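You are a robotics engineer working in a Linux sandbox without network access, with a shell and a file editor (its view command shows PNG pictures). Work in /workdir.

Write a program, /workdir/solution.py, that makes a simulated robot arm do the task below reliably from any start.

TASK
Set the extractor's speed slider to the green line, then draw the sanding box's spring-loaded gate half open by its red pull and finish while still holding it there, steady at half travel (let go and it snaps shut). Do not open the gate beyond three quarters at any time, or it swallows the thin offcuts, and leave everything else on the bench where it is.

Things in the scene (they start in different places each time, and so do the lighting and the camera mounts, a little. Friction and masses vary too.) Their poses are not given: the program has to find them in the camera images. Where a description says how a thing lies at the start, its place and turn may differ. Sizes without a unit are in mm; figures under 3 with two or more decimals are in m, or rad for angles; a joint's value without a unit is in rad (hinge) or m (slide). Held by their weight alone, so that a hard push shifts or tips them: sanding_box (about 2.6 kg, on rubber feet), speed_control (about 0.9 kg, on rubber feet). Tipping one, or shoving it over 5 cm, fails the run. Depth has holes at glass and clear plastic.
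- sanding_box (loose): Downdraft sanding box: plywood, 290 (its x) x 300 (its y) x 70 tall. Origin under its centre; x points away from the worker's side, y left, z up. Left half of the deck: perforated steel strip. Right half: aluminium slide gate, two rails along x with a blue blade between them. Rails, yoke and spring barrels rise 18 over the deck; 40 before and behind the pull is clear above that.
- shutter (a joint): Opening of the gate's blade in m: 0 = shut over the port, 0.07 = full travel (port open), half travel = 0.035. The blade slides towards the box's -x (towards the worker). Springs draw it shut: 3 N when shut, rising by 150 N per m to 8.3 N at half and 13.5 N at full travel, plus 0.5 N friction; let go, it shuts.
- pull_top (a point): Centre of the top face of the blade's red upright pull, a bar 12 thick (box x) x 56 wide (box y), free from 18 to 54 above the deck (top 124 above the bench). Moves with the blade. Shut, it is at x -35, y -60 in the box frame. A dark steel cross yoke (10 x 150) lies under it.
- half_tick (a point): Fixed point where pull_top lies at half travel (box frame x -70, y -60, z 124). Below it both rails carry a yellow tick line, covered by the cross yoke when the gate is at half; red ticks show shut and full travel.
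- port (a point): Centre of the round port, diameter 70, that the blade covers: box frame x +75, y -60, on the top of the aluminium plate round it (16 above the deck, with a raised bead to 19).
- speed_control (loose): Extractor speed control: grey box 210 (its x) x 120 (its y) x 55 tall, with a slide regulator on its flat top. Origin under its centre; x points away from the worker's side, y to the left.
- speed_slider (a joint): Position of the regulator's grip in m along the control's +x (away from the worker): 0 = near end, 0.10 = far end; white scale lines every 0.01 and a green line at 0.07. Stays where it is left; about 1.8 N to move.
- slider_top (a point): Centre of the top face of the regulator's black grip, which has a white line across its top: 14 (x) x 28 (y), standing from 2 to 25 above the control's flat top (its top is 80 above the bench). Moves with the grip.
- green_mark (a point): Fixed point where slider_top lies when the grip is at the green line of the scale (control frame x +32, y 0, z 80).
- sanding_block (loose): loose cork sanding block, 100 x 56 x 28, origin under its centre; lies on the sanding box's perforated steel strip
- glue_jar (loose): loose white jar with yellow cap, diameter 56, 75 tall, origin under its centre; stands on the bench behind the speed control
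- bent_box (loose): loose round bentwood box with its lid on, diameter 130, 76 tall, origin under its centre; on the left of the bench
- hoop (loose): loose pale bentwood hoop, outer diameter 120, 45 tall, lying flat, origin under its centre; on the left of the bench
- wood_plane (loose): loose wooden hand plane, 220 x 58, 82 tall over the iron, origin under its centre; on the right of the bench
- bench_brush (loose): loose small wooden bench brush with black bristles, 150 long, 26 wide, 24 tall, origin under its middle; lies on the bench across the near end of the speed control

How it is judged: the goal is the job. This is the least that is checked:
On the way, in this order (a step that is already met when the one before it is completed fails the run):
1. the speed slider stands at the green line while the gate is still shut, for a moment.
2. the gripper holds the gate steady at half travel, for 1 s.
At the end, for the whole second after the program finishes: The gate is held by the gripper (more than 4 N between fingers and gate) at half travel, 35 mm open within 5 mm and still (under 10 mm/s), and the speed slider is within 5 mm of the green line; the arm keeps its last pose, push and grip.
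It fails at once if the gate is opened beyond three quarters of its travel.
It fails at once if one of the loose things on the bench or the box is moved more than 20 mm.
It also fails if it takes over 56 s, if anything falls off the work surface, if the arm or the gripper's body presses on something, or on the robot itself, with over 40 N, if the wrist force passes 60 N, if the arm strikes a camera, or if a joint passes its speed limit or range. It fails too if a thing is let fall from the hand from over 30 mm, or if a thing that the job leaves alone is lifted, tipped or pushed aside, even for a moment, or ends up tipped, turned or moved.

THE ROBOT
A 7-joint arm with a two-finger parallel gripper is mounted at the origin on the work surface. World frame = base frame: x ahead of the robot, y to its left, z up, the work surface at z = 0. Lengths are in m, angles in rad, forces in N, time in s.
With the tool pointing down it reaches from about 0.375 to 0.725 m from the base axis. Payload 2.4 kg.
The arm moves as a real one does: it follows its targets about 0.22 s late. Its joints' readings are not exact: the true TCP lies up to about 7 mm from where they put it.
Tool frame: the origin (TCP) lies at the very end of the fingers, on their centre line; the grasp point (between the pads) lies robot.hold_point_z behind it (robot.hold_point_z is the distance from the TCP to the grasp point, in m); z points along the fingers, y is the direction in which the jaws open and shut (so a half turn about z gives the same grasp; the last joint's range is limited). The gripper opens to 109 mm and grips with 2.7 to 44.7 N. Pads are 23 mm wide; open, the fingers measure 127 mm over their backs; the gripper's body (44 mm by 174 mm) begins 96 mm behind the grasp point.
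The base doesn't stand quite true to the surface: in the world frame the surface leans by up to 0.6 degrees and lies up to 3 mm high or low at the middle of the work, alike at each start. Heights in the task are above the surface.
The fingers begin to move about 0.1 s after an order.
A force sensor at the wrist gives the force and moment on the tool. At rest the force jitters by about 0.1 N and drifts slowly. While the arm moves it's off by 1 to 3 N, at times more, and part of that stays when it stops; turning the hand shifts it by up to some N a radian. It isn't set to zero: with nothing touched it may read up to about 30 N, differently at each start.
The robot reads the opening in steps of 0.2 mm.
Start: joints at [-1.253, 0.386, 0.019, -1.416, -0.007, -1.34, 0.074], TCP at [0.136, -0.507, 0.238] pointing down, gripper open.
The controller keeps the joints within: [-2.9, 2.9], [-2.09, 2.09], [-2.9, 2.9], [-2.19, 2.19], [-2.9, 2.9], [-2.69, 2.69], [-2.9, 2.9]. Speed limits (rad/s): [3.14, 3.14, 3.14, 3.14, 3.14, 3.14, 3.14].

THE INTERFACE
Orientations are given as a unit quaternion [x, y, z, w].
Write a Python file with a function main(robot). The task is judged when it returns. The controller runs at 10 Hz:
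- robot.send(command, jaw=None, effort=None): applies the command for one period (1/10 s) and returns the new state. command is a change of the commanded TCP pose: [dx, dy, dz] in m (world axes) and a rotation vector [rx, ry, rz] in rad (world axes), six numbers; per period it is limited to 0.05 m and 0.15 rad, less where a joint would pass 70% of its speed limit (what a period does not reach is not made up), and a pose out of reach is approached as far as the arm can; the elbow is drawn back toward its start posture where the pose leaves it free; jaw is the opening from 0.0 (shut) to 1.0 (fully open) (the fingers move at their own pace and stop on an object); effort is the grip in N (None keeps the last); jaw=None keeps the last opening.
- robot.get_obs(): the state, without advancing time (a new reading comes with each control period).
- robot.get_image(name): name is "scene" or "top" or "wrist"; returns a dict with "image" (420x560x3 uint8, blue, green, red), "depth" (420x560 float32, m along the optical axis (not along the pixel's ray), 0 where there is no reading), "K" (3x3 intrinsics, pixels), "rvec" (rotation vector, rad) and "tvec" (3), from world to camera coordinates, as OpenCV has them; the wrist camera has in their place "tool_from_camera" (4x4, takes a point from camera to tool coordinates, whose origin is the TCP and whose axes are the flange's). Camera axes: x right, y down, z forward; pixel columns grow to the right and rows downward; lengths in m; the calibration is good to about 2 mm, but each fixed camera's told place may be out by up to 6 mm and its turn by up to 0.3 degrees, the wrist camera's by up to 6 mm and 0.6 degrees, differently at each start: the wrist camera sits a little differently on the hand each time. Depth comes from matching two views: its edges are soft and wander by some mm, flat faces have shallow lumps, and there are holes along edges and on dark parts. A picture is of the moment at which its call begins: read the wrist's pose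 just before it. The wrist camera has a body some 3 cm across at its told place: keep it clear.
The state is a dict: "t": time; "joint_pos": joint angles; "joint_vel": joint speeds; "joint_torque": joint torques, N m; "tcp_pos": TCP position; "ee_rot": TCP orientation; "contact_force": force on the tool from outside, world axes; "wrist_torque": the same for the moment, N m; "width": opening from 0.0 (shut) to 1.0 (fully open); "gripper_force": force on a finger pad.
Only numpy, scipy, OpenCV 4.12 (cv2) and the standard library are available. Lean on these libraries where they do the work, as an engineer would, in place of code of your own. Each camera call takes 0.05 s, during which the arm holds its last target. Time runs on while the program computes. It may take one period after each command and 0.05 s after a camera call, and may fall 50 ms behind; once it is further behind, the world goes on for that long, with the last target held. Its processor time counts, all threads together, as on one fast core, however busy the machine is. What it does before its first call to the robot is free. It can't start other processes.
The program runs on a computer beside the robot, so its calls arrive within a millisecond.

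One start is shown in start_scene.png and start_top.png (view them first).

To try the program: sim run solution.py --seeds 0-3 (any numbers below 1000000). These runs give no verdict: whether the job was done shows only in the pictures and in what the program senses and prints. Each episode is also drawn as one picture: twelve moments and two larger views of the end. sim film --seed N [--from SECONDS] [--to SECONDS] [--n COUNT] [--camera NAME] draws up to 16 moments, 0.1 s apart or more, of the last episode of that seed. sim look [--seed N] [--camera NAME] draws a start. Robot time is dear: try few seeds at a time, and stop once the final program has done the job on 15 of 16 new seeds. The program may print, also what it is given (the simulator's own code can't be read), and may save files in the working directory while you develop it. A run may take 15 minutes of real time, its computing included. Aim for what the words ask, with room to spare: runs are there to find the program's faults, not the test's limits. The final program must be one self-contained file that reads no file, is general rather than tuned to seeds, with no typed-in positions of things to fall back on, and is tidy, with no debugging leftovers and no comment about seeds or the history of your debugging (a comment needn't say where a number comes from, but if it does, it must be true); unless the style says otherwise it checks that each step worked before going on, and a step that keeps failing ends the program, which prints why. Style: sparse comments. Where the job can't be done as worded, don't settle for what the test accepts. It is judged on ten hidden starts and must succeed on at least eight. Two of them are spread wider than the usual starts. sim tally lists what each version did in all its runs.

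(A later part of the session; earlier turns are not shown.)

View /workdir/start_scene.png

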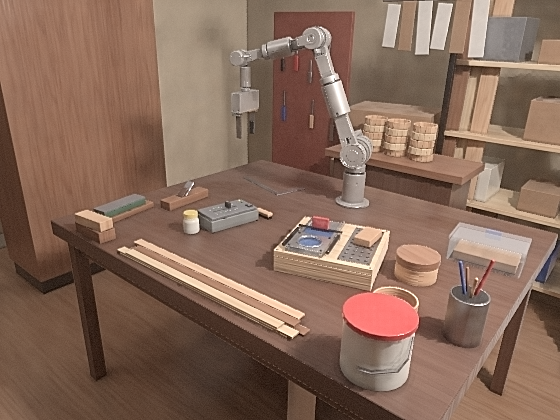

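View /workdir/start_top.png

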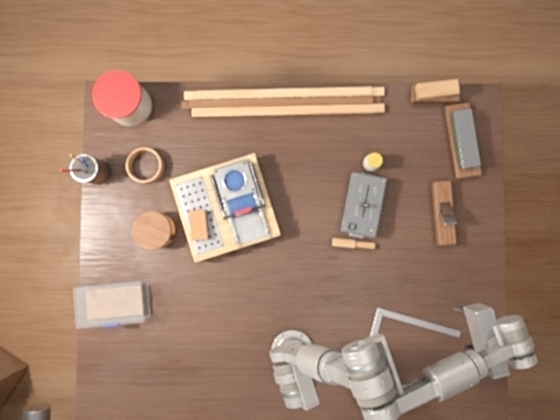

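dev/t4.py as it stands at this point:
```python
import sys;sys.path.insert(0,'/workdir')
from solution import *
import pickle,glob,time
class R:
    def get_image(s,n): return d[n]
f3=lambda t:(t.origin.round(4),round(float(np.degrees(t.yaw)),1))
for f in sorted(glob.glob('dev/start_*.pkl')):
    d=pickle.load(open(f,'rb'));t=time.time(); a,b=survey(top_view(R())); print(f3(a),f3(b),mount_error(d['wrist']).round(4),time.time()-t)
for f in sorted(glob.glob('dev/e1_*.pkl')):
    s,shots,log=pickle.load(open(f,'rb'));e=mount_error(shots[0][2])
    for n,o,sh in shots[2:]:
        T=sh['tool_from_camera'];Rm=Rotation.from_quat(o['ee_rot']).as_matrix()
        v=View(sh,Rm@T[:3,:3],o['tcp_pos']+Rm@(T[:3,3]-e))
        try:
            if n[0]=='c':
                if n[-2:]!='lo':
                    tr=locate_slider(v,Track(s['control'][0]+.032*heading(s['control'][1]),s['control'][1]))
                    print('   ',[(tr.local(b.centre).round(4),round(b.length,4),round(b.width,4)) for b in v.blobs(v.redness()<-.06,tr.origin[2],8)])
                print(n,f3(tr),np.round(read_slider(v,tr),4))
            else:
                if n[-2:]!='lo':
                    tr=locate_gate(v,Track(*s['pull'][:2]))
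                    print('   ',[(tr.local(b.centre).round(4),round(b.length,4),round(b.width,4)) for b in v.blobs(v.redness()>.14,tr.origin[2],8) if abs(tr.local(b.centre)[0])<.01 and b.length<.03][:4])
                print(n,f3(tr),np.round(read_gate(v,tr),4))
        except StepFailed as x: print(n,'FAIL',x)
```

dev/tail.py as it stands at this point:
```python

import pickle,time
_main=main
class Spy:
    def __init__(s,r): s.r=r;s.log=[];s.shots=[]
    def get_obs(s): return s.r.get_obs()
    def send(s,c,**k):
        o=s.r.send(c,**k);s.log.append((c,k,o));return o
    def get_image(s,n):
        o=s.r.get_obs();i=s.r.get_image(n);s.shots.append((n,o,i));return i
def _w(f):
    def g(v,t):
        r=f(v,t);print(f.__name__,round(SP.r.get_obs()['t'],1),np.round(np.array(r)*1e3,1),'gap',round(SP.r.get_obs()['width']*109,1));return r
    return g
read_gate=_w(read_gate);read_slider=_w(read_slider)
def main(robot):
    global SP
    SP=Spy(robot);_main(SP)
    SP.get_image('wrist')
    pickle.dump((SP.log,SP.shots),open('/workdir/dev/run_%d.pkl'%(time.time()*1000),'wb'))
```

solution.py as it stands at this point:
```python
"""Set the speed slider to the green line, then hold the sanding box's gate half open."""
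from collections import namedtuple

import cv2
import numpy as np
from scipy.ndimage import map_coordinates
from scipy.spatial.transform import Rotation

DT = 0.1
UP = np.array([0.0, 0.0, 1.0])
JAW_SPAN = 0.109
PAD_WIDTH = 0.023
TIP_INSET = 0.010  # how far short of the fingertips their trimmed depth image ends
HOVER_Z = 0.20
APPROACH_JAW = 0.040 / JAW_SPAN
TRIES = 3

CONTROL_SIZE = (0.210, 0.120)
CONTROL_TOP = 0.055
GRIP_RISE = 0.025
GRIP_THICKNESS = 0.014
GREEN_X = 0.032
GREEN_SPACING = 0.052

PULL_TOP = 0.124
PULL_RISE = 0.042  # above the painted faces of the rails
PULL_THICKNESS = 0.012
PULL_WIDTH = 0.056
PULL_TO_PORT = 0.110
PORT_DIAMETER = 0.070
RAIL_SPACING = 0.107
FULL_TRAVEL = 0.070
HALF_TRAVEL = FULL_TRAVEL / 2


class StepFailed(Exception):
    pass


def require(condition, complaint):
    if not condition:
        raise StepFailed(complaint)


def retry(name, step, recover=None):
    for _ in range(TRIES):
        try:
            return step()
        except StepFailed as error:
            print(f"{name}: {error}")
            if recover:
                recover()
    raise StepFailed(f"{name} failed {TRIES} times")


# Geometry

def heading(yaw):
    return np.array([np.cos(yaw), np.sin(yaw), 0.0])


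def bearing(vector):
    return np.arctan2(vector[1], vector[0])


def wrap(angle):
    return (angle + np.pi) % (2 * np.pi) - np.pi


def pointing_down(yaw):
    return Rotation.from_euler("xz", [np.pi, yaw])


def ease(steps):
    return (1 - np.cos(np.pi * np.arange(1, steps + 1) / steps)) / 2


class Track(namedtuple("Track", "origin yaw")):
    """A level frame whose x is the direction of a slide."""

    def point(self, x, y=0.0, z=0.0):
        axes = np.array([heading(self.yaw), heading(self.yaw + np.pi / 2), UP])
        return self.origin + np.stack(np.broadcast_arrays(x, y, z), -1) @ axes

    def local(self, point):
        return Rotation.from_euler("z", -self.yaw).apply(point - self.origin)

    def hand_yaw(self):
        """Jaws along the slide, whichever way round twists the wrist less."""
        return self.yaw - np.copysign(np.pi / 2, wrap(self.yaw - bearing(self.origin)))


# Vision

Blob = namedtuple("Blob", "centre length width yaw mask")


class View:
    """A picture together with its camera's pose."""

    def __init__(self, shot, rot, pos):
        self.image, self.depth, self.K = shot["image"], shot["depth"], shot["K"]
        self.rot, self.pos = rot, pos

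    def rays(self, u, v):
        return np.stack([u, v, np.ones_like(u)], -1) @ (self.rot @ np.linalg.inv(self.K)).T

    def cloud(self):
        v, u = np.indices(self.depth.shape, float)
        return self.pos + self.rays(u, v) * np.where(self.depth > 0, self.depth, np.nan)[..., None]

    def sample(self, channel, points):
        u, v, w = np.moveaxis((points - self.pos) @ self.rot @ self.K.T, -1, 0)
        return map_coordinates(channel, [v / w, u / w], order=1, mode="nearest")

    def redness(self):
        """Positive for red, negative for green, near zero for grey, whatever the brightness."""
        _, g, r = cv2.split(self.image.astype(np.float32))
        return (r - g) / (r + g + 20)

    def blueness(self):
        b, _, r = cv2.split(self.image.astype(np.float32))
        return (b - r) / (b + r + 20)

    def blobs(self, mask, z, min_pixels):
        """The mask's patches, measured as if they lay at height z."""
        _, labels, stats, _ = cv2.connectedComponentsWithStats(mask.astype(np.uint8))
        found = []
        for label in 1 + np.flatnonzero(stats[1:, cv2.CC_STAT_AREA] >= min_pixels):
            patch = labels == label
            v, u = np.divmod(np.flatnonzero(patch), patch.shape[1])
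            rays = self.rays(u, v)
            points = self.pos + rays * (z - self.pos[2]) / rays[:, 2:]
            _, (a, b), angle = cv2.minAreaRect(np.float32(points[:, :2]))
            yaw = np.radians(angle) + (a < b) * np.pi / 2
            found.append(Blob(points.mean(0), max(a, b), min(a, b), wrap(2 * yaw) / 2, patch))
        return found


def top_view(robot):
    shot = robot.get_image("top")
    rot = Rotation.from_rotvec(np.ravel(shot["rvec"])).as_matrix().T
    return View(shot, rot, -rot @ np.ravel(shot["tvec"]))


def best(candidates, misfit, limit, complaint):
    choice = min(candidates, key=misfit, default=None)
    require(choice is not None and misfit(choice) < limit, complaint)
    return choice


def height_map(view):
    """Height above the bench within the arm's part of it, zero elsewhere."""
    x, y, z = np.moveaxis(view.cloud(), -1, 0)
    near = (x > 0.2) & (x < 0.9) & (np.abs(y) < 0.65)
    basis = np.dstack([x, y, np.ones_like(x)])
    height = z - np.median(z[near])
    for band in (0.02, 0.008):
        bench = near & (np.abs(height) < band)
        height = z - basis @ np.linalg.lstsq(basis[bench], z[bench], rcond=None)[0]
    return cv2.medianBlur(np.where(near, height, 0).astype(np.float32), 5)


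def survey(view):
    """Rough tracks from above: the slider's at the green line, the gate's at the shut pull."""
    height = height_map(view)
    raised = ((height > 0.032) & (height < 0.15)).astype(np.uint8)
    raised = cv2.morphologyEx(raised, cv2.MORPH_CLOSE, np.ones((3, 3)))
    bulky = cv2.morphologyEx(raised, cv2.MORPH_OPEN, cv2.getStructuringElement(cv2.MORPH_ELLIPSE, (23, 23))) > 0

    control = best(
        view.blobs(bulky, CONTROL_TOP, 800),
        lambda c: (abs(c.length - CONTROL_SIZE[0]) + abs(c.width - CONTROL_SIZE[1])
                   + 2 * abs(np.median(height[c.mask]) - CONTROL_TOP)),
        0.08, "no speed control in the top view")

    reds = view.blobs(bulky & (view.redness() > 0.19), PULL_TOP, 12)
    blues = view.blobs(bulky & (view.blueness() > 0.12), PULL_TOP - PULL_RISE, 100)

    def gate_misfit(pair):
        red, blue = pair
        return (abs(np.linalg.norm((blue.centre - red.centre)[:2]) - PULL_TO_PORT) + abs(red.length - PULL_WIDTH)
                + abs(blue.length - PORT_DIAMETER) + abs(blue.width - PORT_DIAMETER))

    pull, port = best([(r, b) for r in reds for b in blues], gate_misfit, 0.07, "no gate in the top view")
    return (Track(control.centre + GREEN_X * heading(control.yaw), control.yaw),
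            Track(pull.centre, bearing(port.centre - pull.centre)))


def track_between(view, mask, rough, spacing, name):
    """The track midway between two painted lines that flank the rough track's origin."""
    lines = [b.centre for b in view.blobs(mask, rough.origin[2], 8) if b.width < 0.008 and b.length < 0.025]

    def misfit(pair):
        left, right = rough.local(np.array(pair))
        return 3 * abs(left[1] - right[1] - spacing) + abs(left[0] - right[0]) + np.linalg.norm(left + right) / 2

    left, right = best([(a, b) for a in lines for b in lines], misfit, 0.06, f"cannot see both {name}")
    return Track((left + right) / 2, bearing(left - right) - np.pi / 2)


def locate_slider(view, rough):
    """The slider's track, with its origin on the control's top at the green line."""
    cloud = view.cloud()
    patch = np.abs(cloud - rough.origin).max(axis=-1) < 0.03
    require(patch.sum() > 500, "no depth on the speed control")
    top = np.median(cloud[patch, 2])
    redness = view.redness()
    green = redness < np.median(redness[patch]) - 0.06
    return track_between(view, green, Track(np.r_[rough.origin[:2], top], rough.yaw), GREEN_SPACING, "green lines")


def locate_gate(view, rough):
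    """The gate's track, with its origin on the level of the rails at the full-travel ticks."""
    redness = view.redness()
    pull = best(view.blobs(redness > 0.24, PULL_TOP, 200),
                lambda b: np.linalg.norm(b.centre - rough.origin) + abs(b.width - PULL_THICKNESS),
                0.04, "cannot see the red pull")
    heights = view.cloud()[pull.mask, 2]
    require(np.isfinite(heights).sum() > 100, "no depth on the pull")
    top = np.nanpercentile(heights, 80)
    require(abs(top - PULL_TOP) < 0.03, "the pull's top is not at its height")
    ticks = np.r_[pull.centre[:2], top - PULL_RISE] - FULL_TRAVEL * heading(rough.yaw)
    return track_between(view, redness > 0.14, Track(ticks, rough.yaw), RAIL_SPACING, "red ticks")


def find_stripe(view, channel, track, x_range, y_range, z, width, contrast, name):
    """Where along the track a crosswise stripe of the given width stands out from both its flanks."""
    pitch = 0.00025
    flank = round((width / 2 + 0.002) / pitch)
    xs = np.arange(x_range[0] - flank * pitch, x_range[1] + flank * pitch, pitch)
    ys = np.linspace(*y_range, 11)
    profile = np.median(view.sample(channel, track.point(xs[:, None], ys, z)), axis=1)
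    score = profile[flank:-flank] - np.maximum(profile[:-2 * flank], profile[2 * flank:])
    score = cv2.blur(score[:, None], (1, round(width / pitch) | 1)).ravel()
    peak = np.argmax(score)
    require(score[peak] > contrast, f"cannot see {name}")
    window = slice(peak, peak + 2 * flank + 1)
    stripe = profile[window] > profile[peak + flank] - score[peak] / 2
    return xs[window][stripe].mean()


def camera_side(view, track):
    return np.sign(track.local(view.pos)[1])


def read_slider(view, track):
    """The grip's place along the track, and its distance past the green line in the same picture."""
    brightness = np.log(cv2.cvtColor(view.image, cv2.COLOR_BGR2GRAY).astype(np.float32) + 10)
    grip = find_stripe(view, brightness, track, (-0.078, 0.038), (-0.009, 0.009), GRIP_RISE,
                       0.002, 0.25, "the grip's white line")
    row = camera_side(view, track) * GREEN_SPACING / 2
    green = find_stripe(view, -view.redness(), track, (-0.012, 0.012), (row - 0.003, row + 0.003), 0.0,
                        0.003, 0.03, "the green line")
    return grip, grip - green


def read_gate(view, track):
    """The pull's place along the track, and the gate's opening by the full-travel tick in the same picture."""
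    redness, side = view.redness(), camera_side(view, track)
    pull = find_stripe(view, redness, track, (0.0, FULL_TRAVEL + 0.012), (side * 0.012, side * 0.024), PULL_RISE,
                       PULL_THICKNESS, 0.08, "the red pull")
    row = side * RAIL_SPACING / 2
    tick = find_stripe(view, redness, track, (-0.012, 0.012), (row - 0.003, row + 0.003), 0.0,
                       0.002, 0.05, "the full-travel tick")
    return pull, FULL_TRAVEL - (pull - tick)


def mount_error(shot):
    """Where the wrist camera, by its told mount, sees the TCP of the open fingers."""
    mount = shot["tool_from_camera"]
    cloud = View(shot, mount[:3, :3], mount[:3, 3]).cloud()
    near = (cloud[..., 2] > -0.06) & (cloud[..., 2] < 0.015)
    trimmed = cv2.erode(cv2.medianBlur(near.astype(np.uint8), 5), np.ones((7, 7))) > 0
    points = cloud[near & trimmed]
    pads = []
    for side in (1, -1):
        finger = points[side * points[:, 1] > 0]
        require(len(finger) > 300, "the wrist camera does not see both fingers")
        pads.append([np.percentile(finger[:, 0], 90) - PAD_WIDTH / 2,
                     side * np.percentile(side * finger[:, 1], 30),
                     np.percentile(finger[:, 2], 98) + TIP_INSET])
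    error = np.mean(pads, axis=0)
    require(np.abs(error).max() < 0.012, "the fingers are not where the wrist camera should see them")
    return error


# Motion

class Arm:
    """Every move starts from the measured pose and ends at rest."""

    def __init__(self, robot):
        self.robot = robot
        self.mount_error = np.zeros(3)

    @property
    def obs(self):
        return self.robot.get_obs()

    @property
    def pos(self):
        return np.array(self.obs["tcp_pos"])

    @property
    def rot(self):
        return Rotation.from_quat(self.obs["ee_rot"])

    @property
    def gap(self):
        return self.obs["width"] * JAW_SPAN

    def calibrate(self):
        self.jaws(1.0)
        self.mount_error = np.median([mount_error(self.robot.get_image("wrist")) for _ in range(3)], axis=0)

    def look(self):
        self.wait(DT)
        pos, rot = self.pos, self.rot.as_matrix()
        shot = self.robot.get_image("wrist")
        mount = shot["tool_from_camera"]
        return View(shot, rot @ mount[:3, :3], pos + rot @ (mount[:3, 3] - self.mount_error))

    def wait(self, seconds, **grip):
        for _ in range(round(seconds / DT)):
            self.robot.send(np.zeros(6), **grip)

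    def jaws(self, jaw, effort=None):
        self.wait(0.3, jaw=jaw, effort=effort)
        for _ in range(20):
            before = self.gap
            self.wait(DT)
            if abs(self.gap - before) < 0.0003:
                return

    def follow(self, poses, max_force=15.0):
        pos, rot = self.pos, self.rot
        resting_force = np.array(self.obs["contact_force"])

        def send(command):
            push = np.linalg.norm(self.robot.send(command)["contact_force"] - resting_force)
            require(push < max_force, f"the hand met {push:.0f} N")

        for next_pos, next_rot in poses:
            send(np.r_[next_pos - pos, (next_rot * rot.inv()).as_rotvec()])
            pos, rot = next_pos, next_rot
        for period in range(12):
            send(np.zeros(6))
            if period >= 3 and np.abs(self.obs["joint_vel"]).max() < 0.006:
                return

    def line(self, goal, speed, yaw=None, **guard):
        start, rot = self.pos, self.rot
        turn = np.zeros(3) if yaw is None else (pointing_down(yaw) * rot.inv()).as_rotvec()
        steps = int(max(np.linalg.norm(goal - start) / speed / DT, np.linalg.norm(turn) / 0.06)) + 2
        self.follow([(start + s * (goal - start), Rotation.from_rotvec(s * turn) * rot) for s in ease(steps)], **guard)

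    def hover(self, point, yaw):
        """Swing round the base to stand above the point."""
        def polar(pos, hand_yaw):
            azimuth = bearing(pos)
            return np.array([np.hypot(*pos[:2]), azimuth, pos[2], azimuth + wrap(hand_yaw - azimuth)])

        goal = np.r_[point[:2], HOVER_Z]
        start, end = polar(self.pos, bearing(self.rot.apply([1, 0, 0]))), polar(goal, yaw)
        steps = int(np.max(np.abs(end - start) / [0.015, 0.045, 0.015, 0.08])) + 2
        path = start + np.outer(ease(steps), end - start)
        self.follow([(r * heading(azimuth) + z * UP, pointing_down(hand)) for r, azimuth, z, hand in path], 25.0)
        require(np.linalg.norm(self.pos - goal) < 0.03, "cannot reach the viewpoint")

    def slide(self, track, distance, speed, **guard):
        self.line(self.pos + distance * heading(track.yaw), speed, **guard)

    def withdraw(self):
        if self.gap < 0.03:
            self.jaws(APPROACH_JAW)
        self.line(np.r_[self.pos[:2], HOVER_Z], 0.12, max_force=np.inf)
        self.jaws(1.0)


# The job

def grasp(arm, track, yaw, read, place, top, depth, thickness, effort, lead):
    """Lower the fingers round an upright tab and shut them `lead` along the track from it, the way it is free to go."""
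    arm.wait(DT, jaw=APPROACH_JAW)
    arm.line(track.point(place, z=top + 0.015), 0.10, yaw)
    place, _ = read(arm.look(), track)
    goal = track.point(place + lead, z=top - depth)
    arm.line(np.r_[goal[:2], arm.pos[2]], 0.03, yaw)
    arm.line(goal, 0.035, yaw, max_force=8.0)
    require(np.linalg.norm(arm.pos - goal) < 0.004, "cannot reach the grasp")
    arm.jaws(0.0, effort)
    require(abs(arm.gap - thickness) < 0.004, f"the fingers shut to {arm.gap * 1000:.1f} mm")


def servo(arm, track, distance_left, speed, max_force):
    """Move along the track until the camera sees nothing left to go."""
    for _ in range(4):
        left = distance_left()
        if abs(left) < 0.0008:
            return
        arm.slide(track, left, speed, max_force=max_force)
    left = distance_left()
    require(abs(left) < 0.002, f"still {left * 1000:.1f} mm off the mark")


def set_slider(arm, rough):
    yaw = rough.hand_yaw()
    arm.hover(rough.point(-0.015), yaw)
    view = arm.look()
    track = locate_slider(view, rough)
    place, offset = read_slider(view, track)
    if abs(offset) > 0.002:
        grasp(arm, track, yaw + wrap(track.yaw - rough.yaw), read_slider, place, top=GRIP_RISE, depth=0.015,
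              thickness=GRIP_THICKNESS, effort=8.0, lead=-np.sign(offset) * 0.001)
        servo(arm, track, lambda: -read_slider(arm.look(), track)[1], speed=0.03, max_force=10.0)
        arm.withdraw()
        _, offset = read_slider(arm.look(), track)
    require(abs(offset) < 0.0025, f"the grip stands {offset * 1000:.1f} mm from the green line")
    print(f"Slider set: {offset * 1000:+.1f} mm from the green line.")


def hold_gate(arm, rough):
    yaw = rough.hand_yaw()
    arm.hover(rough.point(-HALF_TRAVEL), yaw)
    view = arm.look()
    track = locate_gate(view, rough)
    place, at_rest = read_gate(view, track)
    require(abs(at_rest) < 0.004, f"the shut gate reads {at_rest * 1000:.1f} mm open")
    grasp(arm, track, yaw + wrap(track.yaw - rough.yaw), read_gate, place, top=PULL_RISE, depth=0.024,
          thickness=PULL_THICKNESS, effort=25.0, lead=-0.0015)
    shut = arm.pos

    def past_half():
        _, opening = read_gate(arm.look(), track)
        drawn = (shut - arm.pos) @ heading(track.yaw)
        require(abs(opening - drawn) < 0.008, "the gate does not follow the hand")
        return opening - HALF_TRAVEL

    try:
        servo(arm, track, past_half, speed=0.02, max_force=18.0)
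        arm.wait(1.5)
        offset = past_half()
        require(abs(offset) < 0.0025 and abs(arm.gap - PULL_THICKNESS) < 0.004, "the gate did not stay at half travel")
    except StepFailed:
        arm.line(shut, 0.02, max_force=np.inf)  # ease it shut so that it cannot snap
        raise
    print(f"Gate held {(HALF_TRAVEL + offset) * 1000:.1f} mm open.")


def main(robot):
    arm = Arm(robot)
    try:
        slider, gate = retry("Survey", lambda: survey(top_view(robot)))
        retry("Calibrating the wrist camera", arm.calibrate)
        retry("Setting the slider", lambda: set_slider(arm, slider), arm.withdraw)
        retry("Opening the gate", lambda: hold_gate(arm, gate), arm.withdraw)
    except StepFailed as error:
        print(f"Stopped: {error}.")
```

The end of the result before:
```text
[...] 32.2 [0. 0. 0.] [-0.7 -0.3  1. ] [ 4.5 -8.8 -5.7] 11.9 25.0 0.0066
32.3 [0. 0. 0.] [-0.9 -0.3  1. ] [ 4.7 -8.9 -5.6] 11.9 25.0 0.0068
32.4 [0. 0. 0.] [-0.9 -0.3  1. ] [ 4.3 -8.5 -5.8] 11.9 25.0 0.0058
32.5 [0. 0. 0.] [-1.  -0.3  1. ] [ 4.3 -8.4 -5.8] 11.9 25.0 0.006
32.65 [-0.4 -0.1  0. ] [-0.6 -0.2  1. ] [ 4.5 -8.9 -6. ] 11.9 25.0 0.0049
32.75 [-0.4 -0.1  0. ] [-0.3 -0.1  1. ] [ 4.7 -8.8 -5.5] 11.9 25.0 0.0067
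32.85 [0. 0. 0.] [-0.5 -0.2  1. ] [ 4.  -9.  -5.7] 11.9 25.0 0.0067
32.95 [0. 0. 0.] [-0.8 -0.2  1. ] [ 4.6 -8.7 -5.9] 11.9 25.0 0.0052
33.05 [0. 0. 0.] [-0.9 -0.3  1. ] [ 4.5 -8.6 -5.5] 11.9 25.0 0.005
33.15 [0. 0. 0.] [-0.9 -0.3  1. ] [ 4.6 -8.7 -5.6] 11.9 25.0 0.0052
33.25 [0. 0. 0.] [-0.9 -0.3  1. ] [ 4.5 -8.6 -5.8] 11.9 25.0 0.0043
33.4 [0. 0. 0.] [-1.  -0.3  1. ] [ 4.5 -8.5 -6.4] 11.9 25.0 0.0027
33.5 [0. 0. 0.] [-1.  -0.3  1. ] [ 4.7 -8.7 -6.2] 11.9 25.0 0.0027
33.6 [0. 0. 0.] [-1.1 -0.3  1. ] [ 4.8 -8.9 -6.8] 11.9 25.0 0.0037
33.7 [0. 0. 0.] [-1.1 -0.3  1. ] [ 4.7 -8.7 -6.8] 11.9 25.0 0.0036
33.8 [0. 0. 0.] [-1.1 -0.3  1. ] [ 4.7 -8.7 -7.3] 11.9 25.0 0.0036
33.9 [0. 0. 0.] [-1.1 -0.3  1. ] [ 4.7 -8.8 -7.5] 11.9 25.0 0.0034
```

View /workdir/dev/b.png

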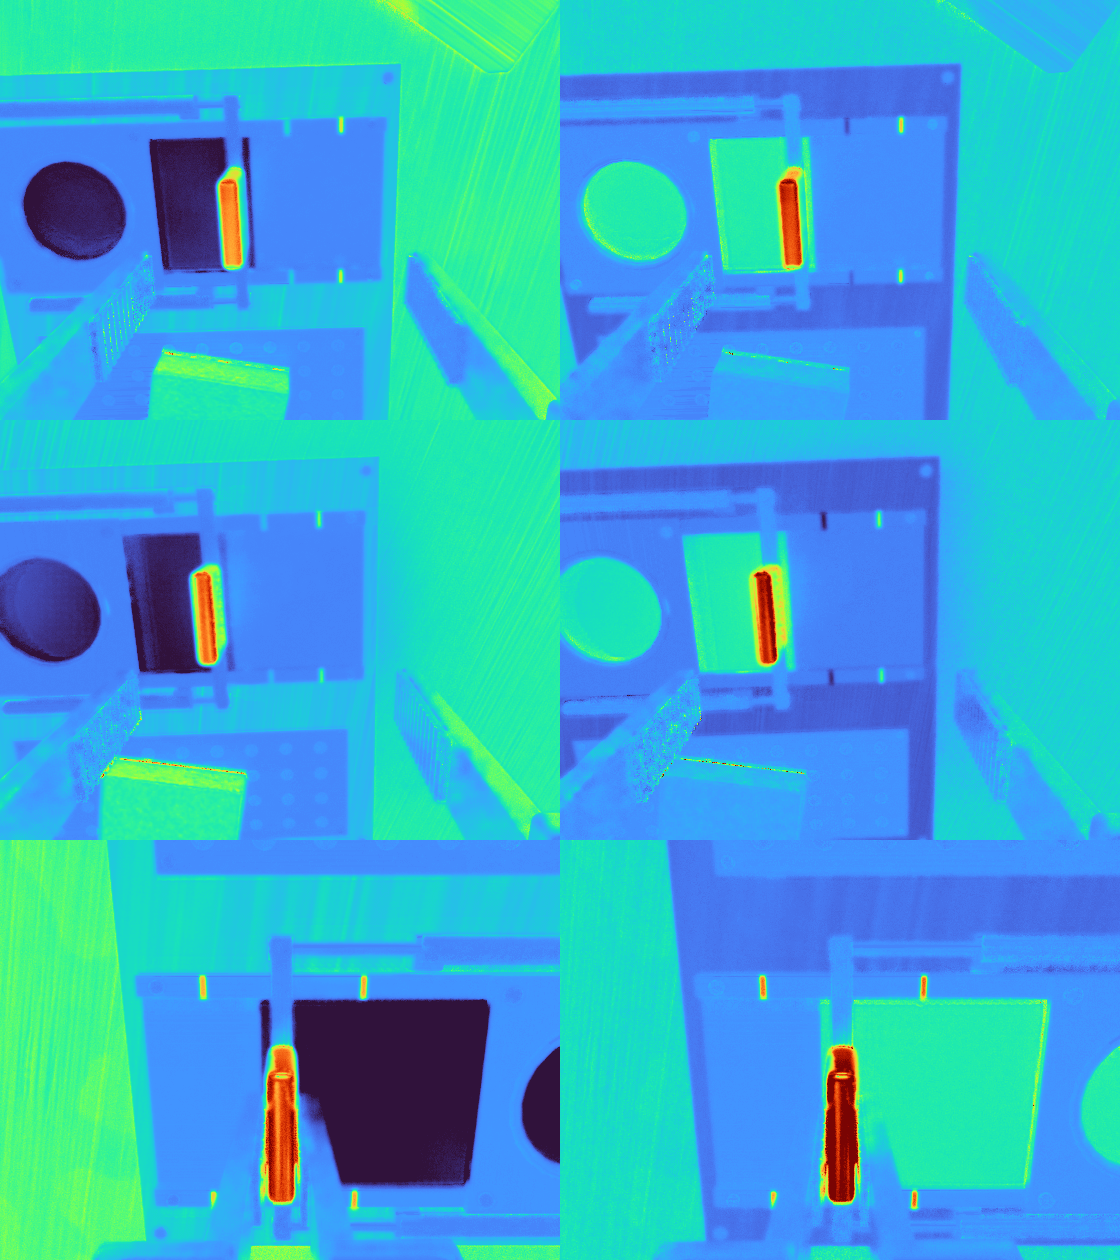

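```bash
cd /workdir; python3 - <<'E'
s=open('solution.py').read()
def rep(a,b):
    global s
    assert s.count(a)==1,a
    s=s.replace(a,b)
def between(a,b,new):
    global s
    i=s.index(a);j=s.index(b,i);s=s[:i]+new+s[j:]
rep('''        """Positive for red, negative for green, near zero for grey, whatever the brightness."""
''','')
rep('''    def blueness(self):''','''    def greenness(self):
        """Positive for green paint, negative for red paint, near zero for wood and metal."""
        b, g, r = cv2.split(self.image.astype(np.float32))
        return (2 * g - r - b) / (g + (r + b) / 2 + 20)

    def blueness(self):''')
rep('''def track_between(view, mask, rough''','''def track_between(view, colour, rough''')
rep('''    lines = [b.centre for b in view.blobs(mask, rough.origin[2], 8) if b.width < 0.008 and b.length < 0.025]
''','''    painted = cv2.morphologyEx(cv2.GaussianBlur(colour, (3, 3), 0), cv2.MORPH_TOPHAT, np.ones((15, 15))) > 0.06
    lines = [b.centre for b in view.blobs(painted, rough.origin[2], 14) if b.width < 0.009 and b.length < 0.025]
''')
between('    redness = view.redness()\n    green =','\n\ndef locate_gate','''    line = np.r_[rough.origin[:2], top]
    return track_between(view, view.greenness(), Track(line, rough.yaw), GREEN_SPACING, "green lines")
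''')
rep('''    redness = view.redness()
    pull = best(view.blobs(redness > 0.24, PULL_TOP, 200),''','''    red_paint = -view.greenness()
    pull = best(view.blobs((red_paint > 0.2) & (view.redness() > 0.15), PULL_TOP, 200),''')
rep('''0.04, "cannot see the red pull")''','''0.05, "no red pull in the wrist view")''')
rep('track_between(view, redness > 0.14,','track_between(view, red_paint,')
rep('(width / 2 + 0.002) / pitch','(width * 0.7 + 0.0016) / pitch')
rep('find_stripe(view, -view.redness(), track','find_stripe(view, view.greenness(), track')
rep('''                        0.003, 0.03, "the green line")''','''                        0.004, 0.04, "the green line")''')
rep('''    redness, side = view.redness(), camera_side(view, track)
    pull = find_stripe(view, redness, track, (0.0, FULL_TRAVEL + 0.012), (side * 0.012, side * 0.024), PULL_RISE,
                       PULL_THICKNESS, 0.08, "the red pull")''','''    side = camera_side(view, track)
    pull = find_stripe(view, view.redness(), track, (0.0, FULL_TRAVEL + 0.012), (side * 0.012, side * 0.024),
                       PULL_RISE, PULL_THICKNESS, 0.08, "the red pull")''')
rep('tick = find_stripe(view, redness,','tick = find_stripe(view, -view.greenness(),')
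rep('0.002, 0.05, "the full','0.002, 0.04, "the full')

between('    def follow(','    def line(','''    def follow(self, poses, max_force=15.0, give=None):
        """Run through the poses; give(force), if any, adds a shift each period."""
        pos, rot, resting_force = self.pos, self.rot, self.force

        def send(shift, turn):
            self.robot.send(np.r_[shift + (give(self.force) if give else 0.0), turn])
            push = np.linalg.norm(self.force - resting_force)
            require(push < max_force, f"the hand met {push:.0f} N")

        for next_pos, next_rot in poses:
            send(next_pos - pos, (next_rot * rot.inv()).as_rotvec())
            pos, rot = next_pos, next_rot
        for period in range(12):
            before = self.pos
            send(np.zeros(3), np.zeros(3))
            if period >= 3 and np.linalg.norm(self.pos - before) < 0.0002:
                return

    def stay(self, seconds, **options):
        self.follow([(self.pos, self.rot)] * round(seconds / DT), **options)

''')
rep('''    @property
    def gap(self):''','''    @property
    def force(self):
        return np.array(self.obs["contact_force"])

    @property
    def gap(self):''')
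rep('''    def slide(self, track, distance, speed, **guard):
        self.line(self.pos + distance * heading(track.yaw), speed, **guard)

''','')
s=s.replace('**guard','**options')
between('def grasp(','def main(','''def approach(arm, track, yaw, place, top):
    arm.wait(DT, jaw=APPROACH_JAW)
    arm.line(track.point(place, z=top + 0.015), 0.10, yaw)


def straddle(arm, goal, yaw):
    arm.line(np.r_[goal[:2], arm.pos[2]], 0.03, yaw)
    arm.line(goal, 0.035, yaw, max_force=8.0)
    require(np.linalg.norm(arm.pos - goal) < 0.004, "cannot get the fingers into place")


def servo(arm, track, distance_left, speed, **options):
    """Move along the track until the camera sees nothing left to go."""
    for _ in range(4):
        left = distance_left()
        if abs(left) < 0.001:
            return
        arm.line(arm.pos + left * heading(track.yaw), speed, **options)


def give_across(track, free_force):
    """Yield to forces square to the track, which would otherwise lift or shove what is held."""
    axis = heading(track.yaw)

    def give(force):
        load = force - free_force
        load -= (load @ axis) * axis
        return 0.00002 * (load - np.clip(load, -1.0, 1.0))

    return give


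def set_slider(arm, rough):
    yaw = rough.hand_yaw()
    arm.hover(rough.point(-0.015), yaw)
    view = arm.look()
    track = locate_slider(view, rough)
    yaw += wrap(track.yaw - rough.yaw)
    place, offset = read_slider(view, track)
    if abs(offset) > 0.002:
        approach(arm, track, yaw, place, GRIP_RISE)
        place, _ = read_slider(arm.look(), track)
        straddle(arm, track.point(place, z=GRIP_RISE - 0.015), yaw)
        arm.jaws((GRIP_THICKNESS + 0.003) / JAW_SPAN, 8.0)  # slack, as a pinch could lift the light box
        servo(arm, track, lambda: -read_slider(arm.look(), track)[1], speed=0.03, max_force=8.0)
        arm.withdraw()
        _, offset = read_slider(arm.look(), track)
    require(abs(offset) < 0.0025, f"the grip stands {offset * 1000:.1f} mm from the green line")
    print(f"Slider set: {offset * 1000:+.1f} mm from the green line.")


def hold_gate(arm, rough):
    yaw = rough.hand_yaw()
    arm.hover(rough.point(-0.025), yaw)
    track = locate_gate(arm.look(), rough)
    yaw += wrap(track.yaw - rough.yaw)
    approach(arm, track, yaw, FULL_TRAVEL, PULL_RISE)
    place, opening = read_gate(arm.look(), track)
    require(abs(opening) < 0.004, f"the shut gate reads {opening * 1000:.1f} mm open")
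    # A little to the opening side, so that the closing jaws do not drive the gate into its stop.
    straddle(arm, track.point(place - 0.0015, z=PULL_RISE - 0.024), yaw)
    shut, give = arm.pos, give_across(track, arm.force)
    arm.jaws(0.0, 25.0)

    def past_half():
        require(abs(arm.gap - PULL_THICKNESS) < 0.003, f"the fingers are {arm.gap * 1000:.1f} mm apart")
        _, opening = read_gate(arm.look(), track)
        drawn = (shut - arm.pos) @ heading(track.yaw)
        require(abs(opening - drawn) < 0.008, "the gate does not follow the hand")
        return opening - HALF_TRAVEL

    try:
        for _ in range(2):  # the arm creeps for a while under the springs' load
            servo(arm, track, past_half, speed=0.02, max_force=18.0, give=give)
            arm.stay(0.8, give=give)
        offset = past_half()
        require(abs(offset) < 0.0025, f"the gate stands {offset * 1000:.1f} mm from half travel")
    except StepFailed:
        arm.line(shut, 0.02, max_force=np.inf, give=give)  # ease it shut so that it cannot snap
        raise
    print(f"Gate held {(HALF_TRAVEL + offset) * 1000:.1f} mm open.")


''')
open('solution.py','w').write(s)
E
python3 dev/t4.py | grep -E '^(pull|contr)'
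python3 - <<'E'
s=open('/workdir/dev/tail.py').read()
s=s.replace("    SP.get_image('wrist')\n","""    for _ in range(12): SP.send(np.zeros(6))
    SP.get_image('wrist')
    W=np.array([o['width']*109 for c,k,o in SP.log]);F=np.array([o['contact_force'] for c,k,o in SP.log]);P=np.array([o['tcp_pos'] for c,k,o in SP.log])
    e=np.diff(np.r_[0,W<30,0].astype(int))
    for a,b in zip(np.flatnonzero(e==1),np.flatnonzero(e==-1)):
        d=F[a:b]-F[a-3:a-1].mean(0);print('dF min',d.min(0).round(1),'max',d.max(0).round(1),'end',d[-1].round(1))
    print('after-end drift mm',((P[-1]-P[-13])*1e3).round(2))
""")
s=s.replace("print(f.__name__,round(SP.r.get_obs()['t'],1),np.round(np.array(r)*1e3,1),'gap',round(SP.r.get_obs()['width']*109,1))","print('%s@%.0f:%.1f'%(f.__name__[5],SP.r.get_obs()['t'],r[1]*1e3),end=' ')")
open('/workdir/dev/tail.py','w').write(s)
E
cat solution.py dev/tail.py > dev/spy.py; sim run dev/spy.py --seeds 0-3
```

```text
controlhi (array([0.514 , 0.09  , 0.0621]), 19.3) [-0.0452 -0.0452]
controlmid (array([0.5145, 0.0898, 0.0618]), 19.4) [-0.0454 -0.0454]
controllo (array([0.5145, 0.0898, 0.0618]), 19.4) [-0.0452 -0.0454]
pullhi (array([ 0.4432, -0.3934,  0.0881]), 12.6) [0.0699 0.0001]
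pullmid (array([ 0.4432, -0.3934,  0.088 ]), 12.5) [0.0699 0.0002]
pulllo (array([ 0.4432, -0.3934,  0.088 ]), 12.5) [0.07   0.0002]
controlhi (array([0.6139, 0.2058, 0.0647]), -6.5) [-0.0327 -0.0329]
controlmid (array([0.6146, 0.2059, 0.0644]), -6.6) [-0.0327 -0.0327]
controllo (array([0.6146, 0.2059, 0.0644]), -6.6) [-0.0325 -0.0327]
pullhi (array([ 0.3888, -0.2313,  0.0894]), 15.5) [0.0691 0.0009]
pullmid (array([ 0.3885, -0.2313,  0.0892]), 15.4) [0.0691 0.0009]
pulllo (array([ 0.3885, -0.2313,  0.0892]), 15.4) [0.0689 0.0009]
controlhi (array([ 0.5382, -0.2453,  0.0613]), -18.2) [-0.0471 -0.0472]
controlmid (array([ 0.5379, -0.2456,  0.0611]), -18.2) [-0.0471 -0.0472]
controllo (array([ 0.5379, -0.2456,  0.0611]), -18.2) [-0.0472 -0.0471]
pullhi (array([0.4457, 0.1265, 0.0887]), 10.0) [0.0698 0.0001]
pullmid (array([0.4458, 0.1267, 0.0887]), 10.1) [0.0698 0.0004]
pulllo (array([0.4458, 0.1267, 0.0887]), 10.1) [0.0698 0.0004]
seed 0: ran (50.56 s, 0.06 s of it while the program computed)
  peaks (forces smoothed over 0.04 s; joint_speed as a share of its limit): {'wrist_N': 10.47, 'joint_speed': 0.31}
  printed:
    s@4:-41.7 s@6:-41.7 s@8:-41.9 s@10:7.1 s@12:-12.5 s@13:4.1 s@17:4.6 Setting the slider: the grip stands 4.6 mm from the green line
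    s@19:4.8 s@21:4.6 s@24:13.2 s@25:-14.4 s@27:4.4 s@28:5.1 s@32:-1.4 Slider set: -1.4 mm from the green line.
    g@39:-0.4 g@42:0.6 g@45:34.0 g@45:34.7 g@47:35.2 g@48:35.2 Gate held 35.2 mm open.
    dF min [-2.8 -2.1 -1.9] max [2.  0.9 2.2] end [-0.2  0.2  0.2]
    dF min [-2.3 -2.2 -2.2] max [2.5 2.  1.8] end [ 0.1 -0.1 -0.6]
    dF min [-0.3  0.3 -5.7] max [8.7 3.4 2.2] end [ 8.5  3.  -1.1]
    after-end drift mm [-0.01 -0.01 -0.02]
seed 1: ran (53.2 s)
  peaks (forces smoothed over 0.04 s; joint_speed as a share of its limit): {'wrist_N': 2.93, 'joint_speed': 0.18}
  printed:
    s@5:-31.5 s@8:-31.6 s@11:-31.7 s@13:7.4 s@14:-5.9 s@16:5.3 s@20:-5.0 Setting the slider: the grip stands -5.0 mm from the green line
    s@22:-5.1 s@24:-5.1 s@27:-5.1 s@28:6.8 s@29:-5.4 s@31:5.5 s@35:-5.1 Setting the slider: the grip stands -5.1 mm from the green line
    s@37:-4.9 s@39:-5.1 s@42:-5.1 s@43:-2.0 s@44:9.0 s@45:-5.5 s@50:-3.6 Setting the slider: the grip stands -3.6 mm from the green line
    Stopped: Setting the slider failed 3 times.
    dF min [-2.5 -2.  -2.4] max [2.1 1.5 2.4] end [-0.6  1.  -0.2]
    dF min [-2.4 -0.9 -2. ] max [2.  1.6 1.8] end [-0.9  0.8 -0.3]
    dF min [-2.6 -1.  -2.5] max [2.3 0.9 1.6] end [-0.2  0.3  0.1]
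    after-end drift mm [-0.1  -0.07 -0.08]
seed 2: ran (52.47 s, 0.07 s of it while the program computed)
  peaks (forces smoothed over 0.04 s; joint_speed as a share of its limit): {'wrist_N': 3.06, 'joint_speed': 0.22}
  printed:
    s@5:-45.1 s@7:-45.2 s@10:-53.5 s@13:14.5 s@14:-13.2 s@15:13.0 s@20:-4.5 Setting the slider: the grip stands -4.5 mm from the green line
    s@22:-4.7 s@24:-4.7 s@26:-4.6 s@28:6.1 s@29:-13.1 s@30:13.0 s@34:-4.5 Setting the slider: the grip stands -4.5 mm from the green line
    s@36:-4.6 s@38:-4.5 s@41:-4.5 s@42:-1.5 s@43:8.1 s@44:-13.2 s@49:5.1 Setting the slider: the grip stands 5.1 mm from the green line
    Stopped: Setting the slider failed 3 times.
    dF min [-3.1 -1.  -2.5] max [2.6 1.7 2.4] end [-0.1 -0.5 -0.3]
    dF min [-2.  -0.8 -2. ] max [2.4 1.2 2.3] end [ 0.3 -0.4  0.2]
    dF min [-2.7 -0.9 -2.2] max [2.1 2.  2.1] end [ 0.7  0.3 -0.3]
    after-end drift mm [-0.28 -0.07 -0.32]
seed 3: ran (34.4 s)
  peaks (forces smoothed over 0.04 s; joint_speed as a share of its limit): {'wrist_N': 13.25, 'joint_speed': 0.25}
  printed:
    s@5:-32.9 s@7:-32.7 s@10:-32.7 s@12:-2.0 s@13:-0.1 s@16:-0.2 Slider set: -0.2 mm from the green line.
    g@23:1.1 g@26:1.4 g@28:31.6 g@29:34.4 g@30:34.4 g@32:34.4 Gate held 34.4 mm open.
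    dF min [-2.6 -0.9 -0.7] max [1.  0.4 1.5] end [ 1.   0.3 -0.5]
    dF min [ -0.1  -1.4 -12.6] max [ 8.7  2.4 -0.2] end [ 8.2  2.  -1. ]
    after-end drift mm [-0. -0. -0.]
seed 0 drawn, picture: /workdir/pics/film_16_0.png
seed 1 drawn, picture: /workdir/pics/film_16_1.png
seed 2 drawn, picture: /workdir/pics/film_16_2.png
seed 3 drawn, picture: /workdir/pics/film_16_3.png
4 run
```

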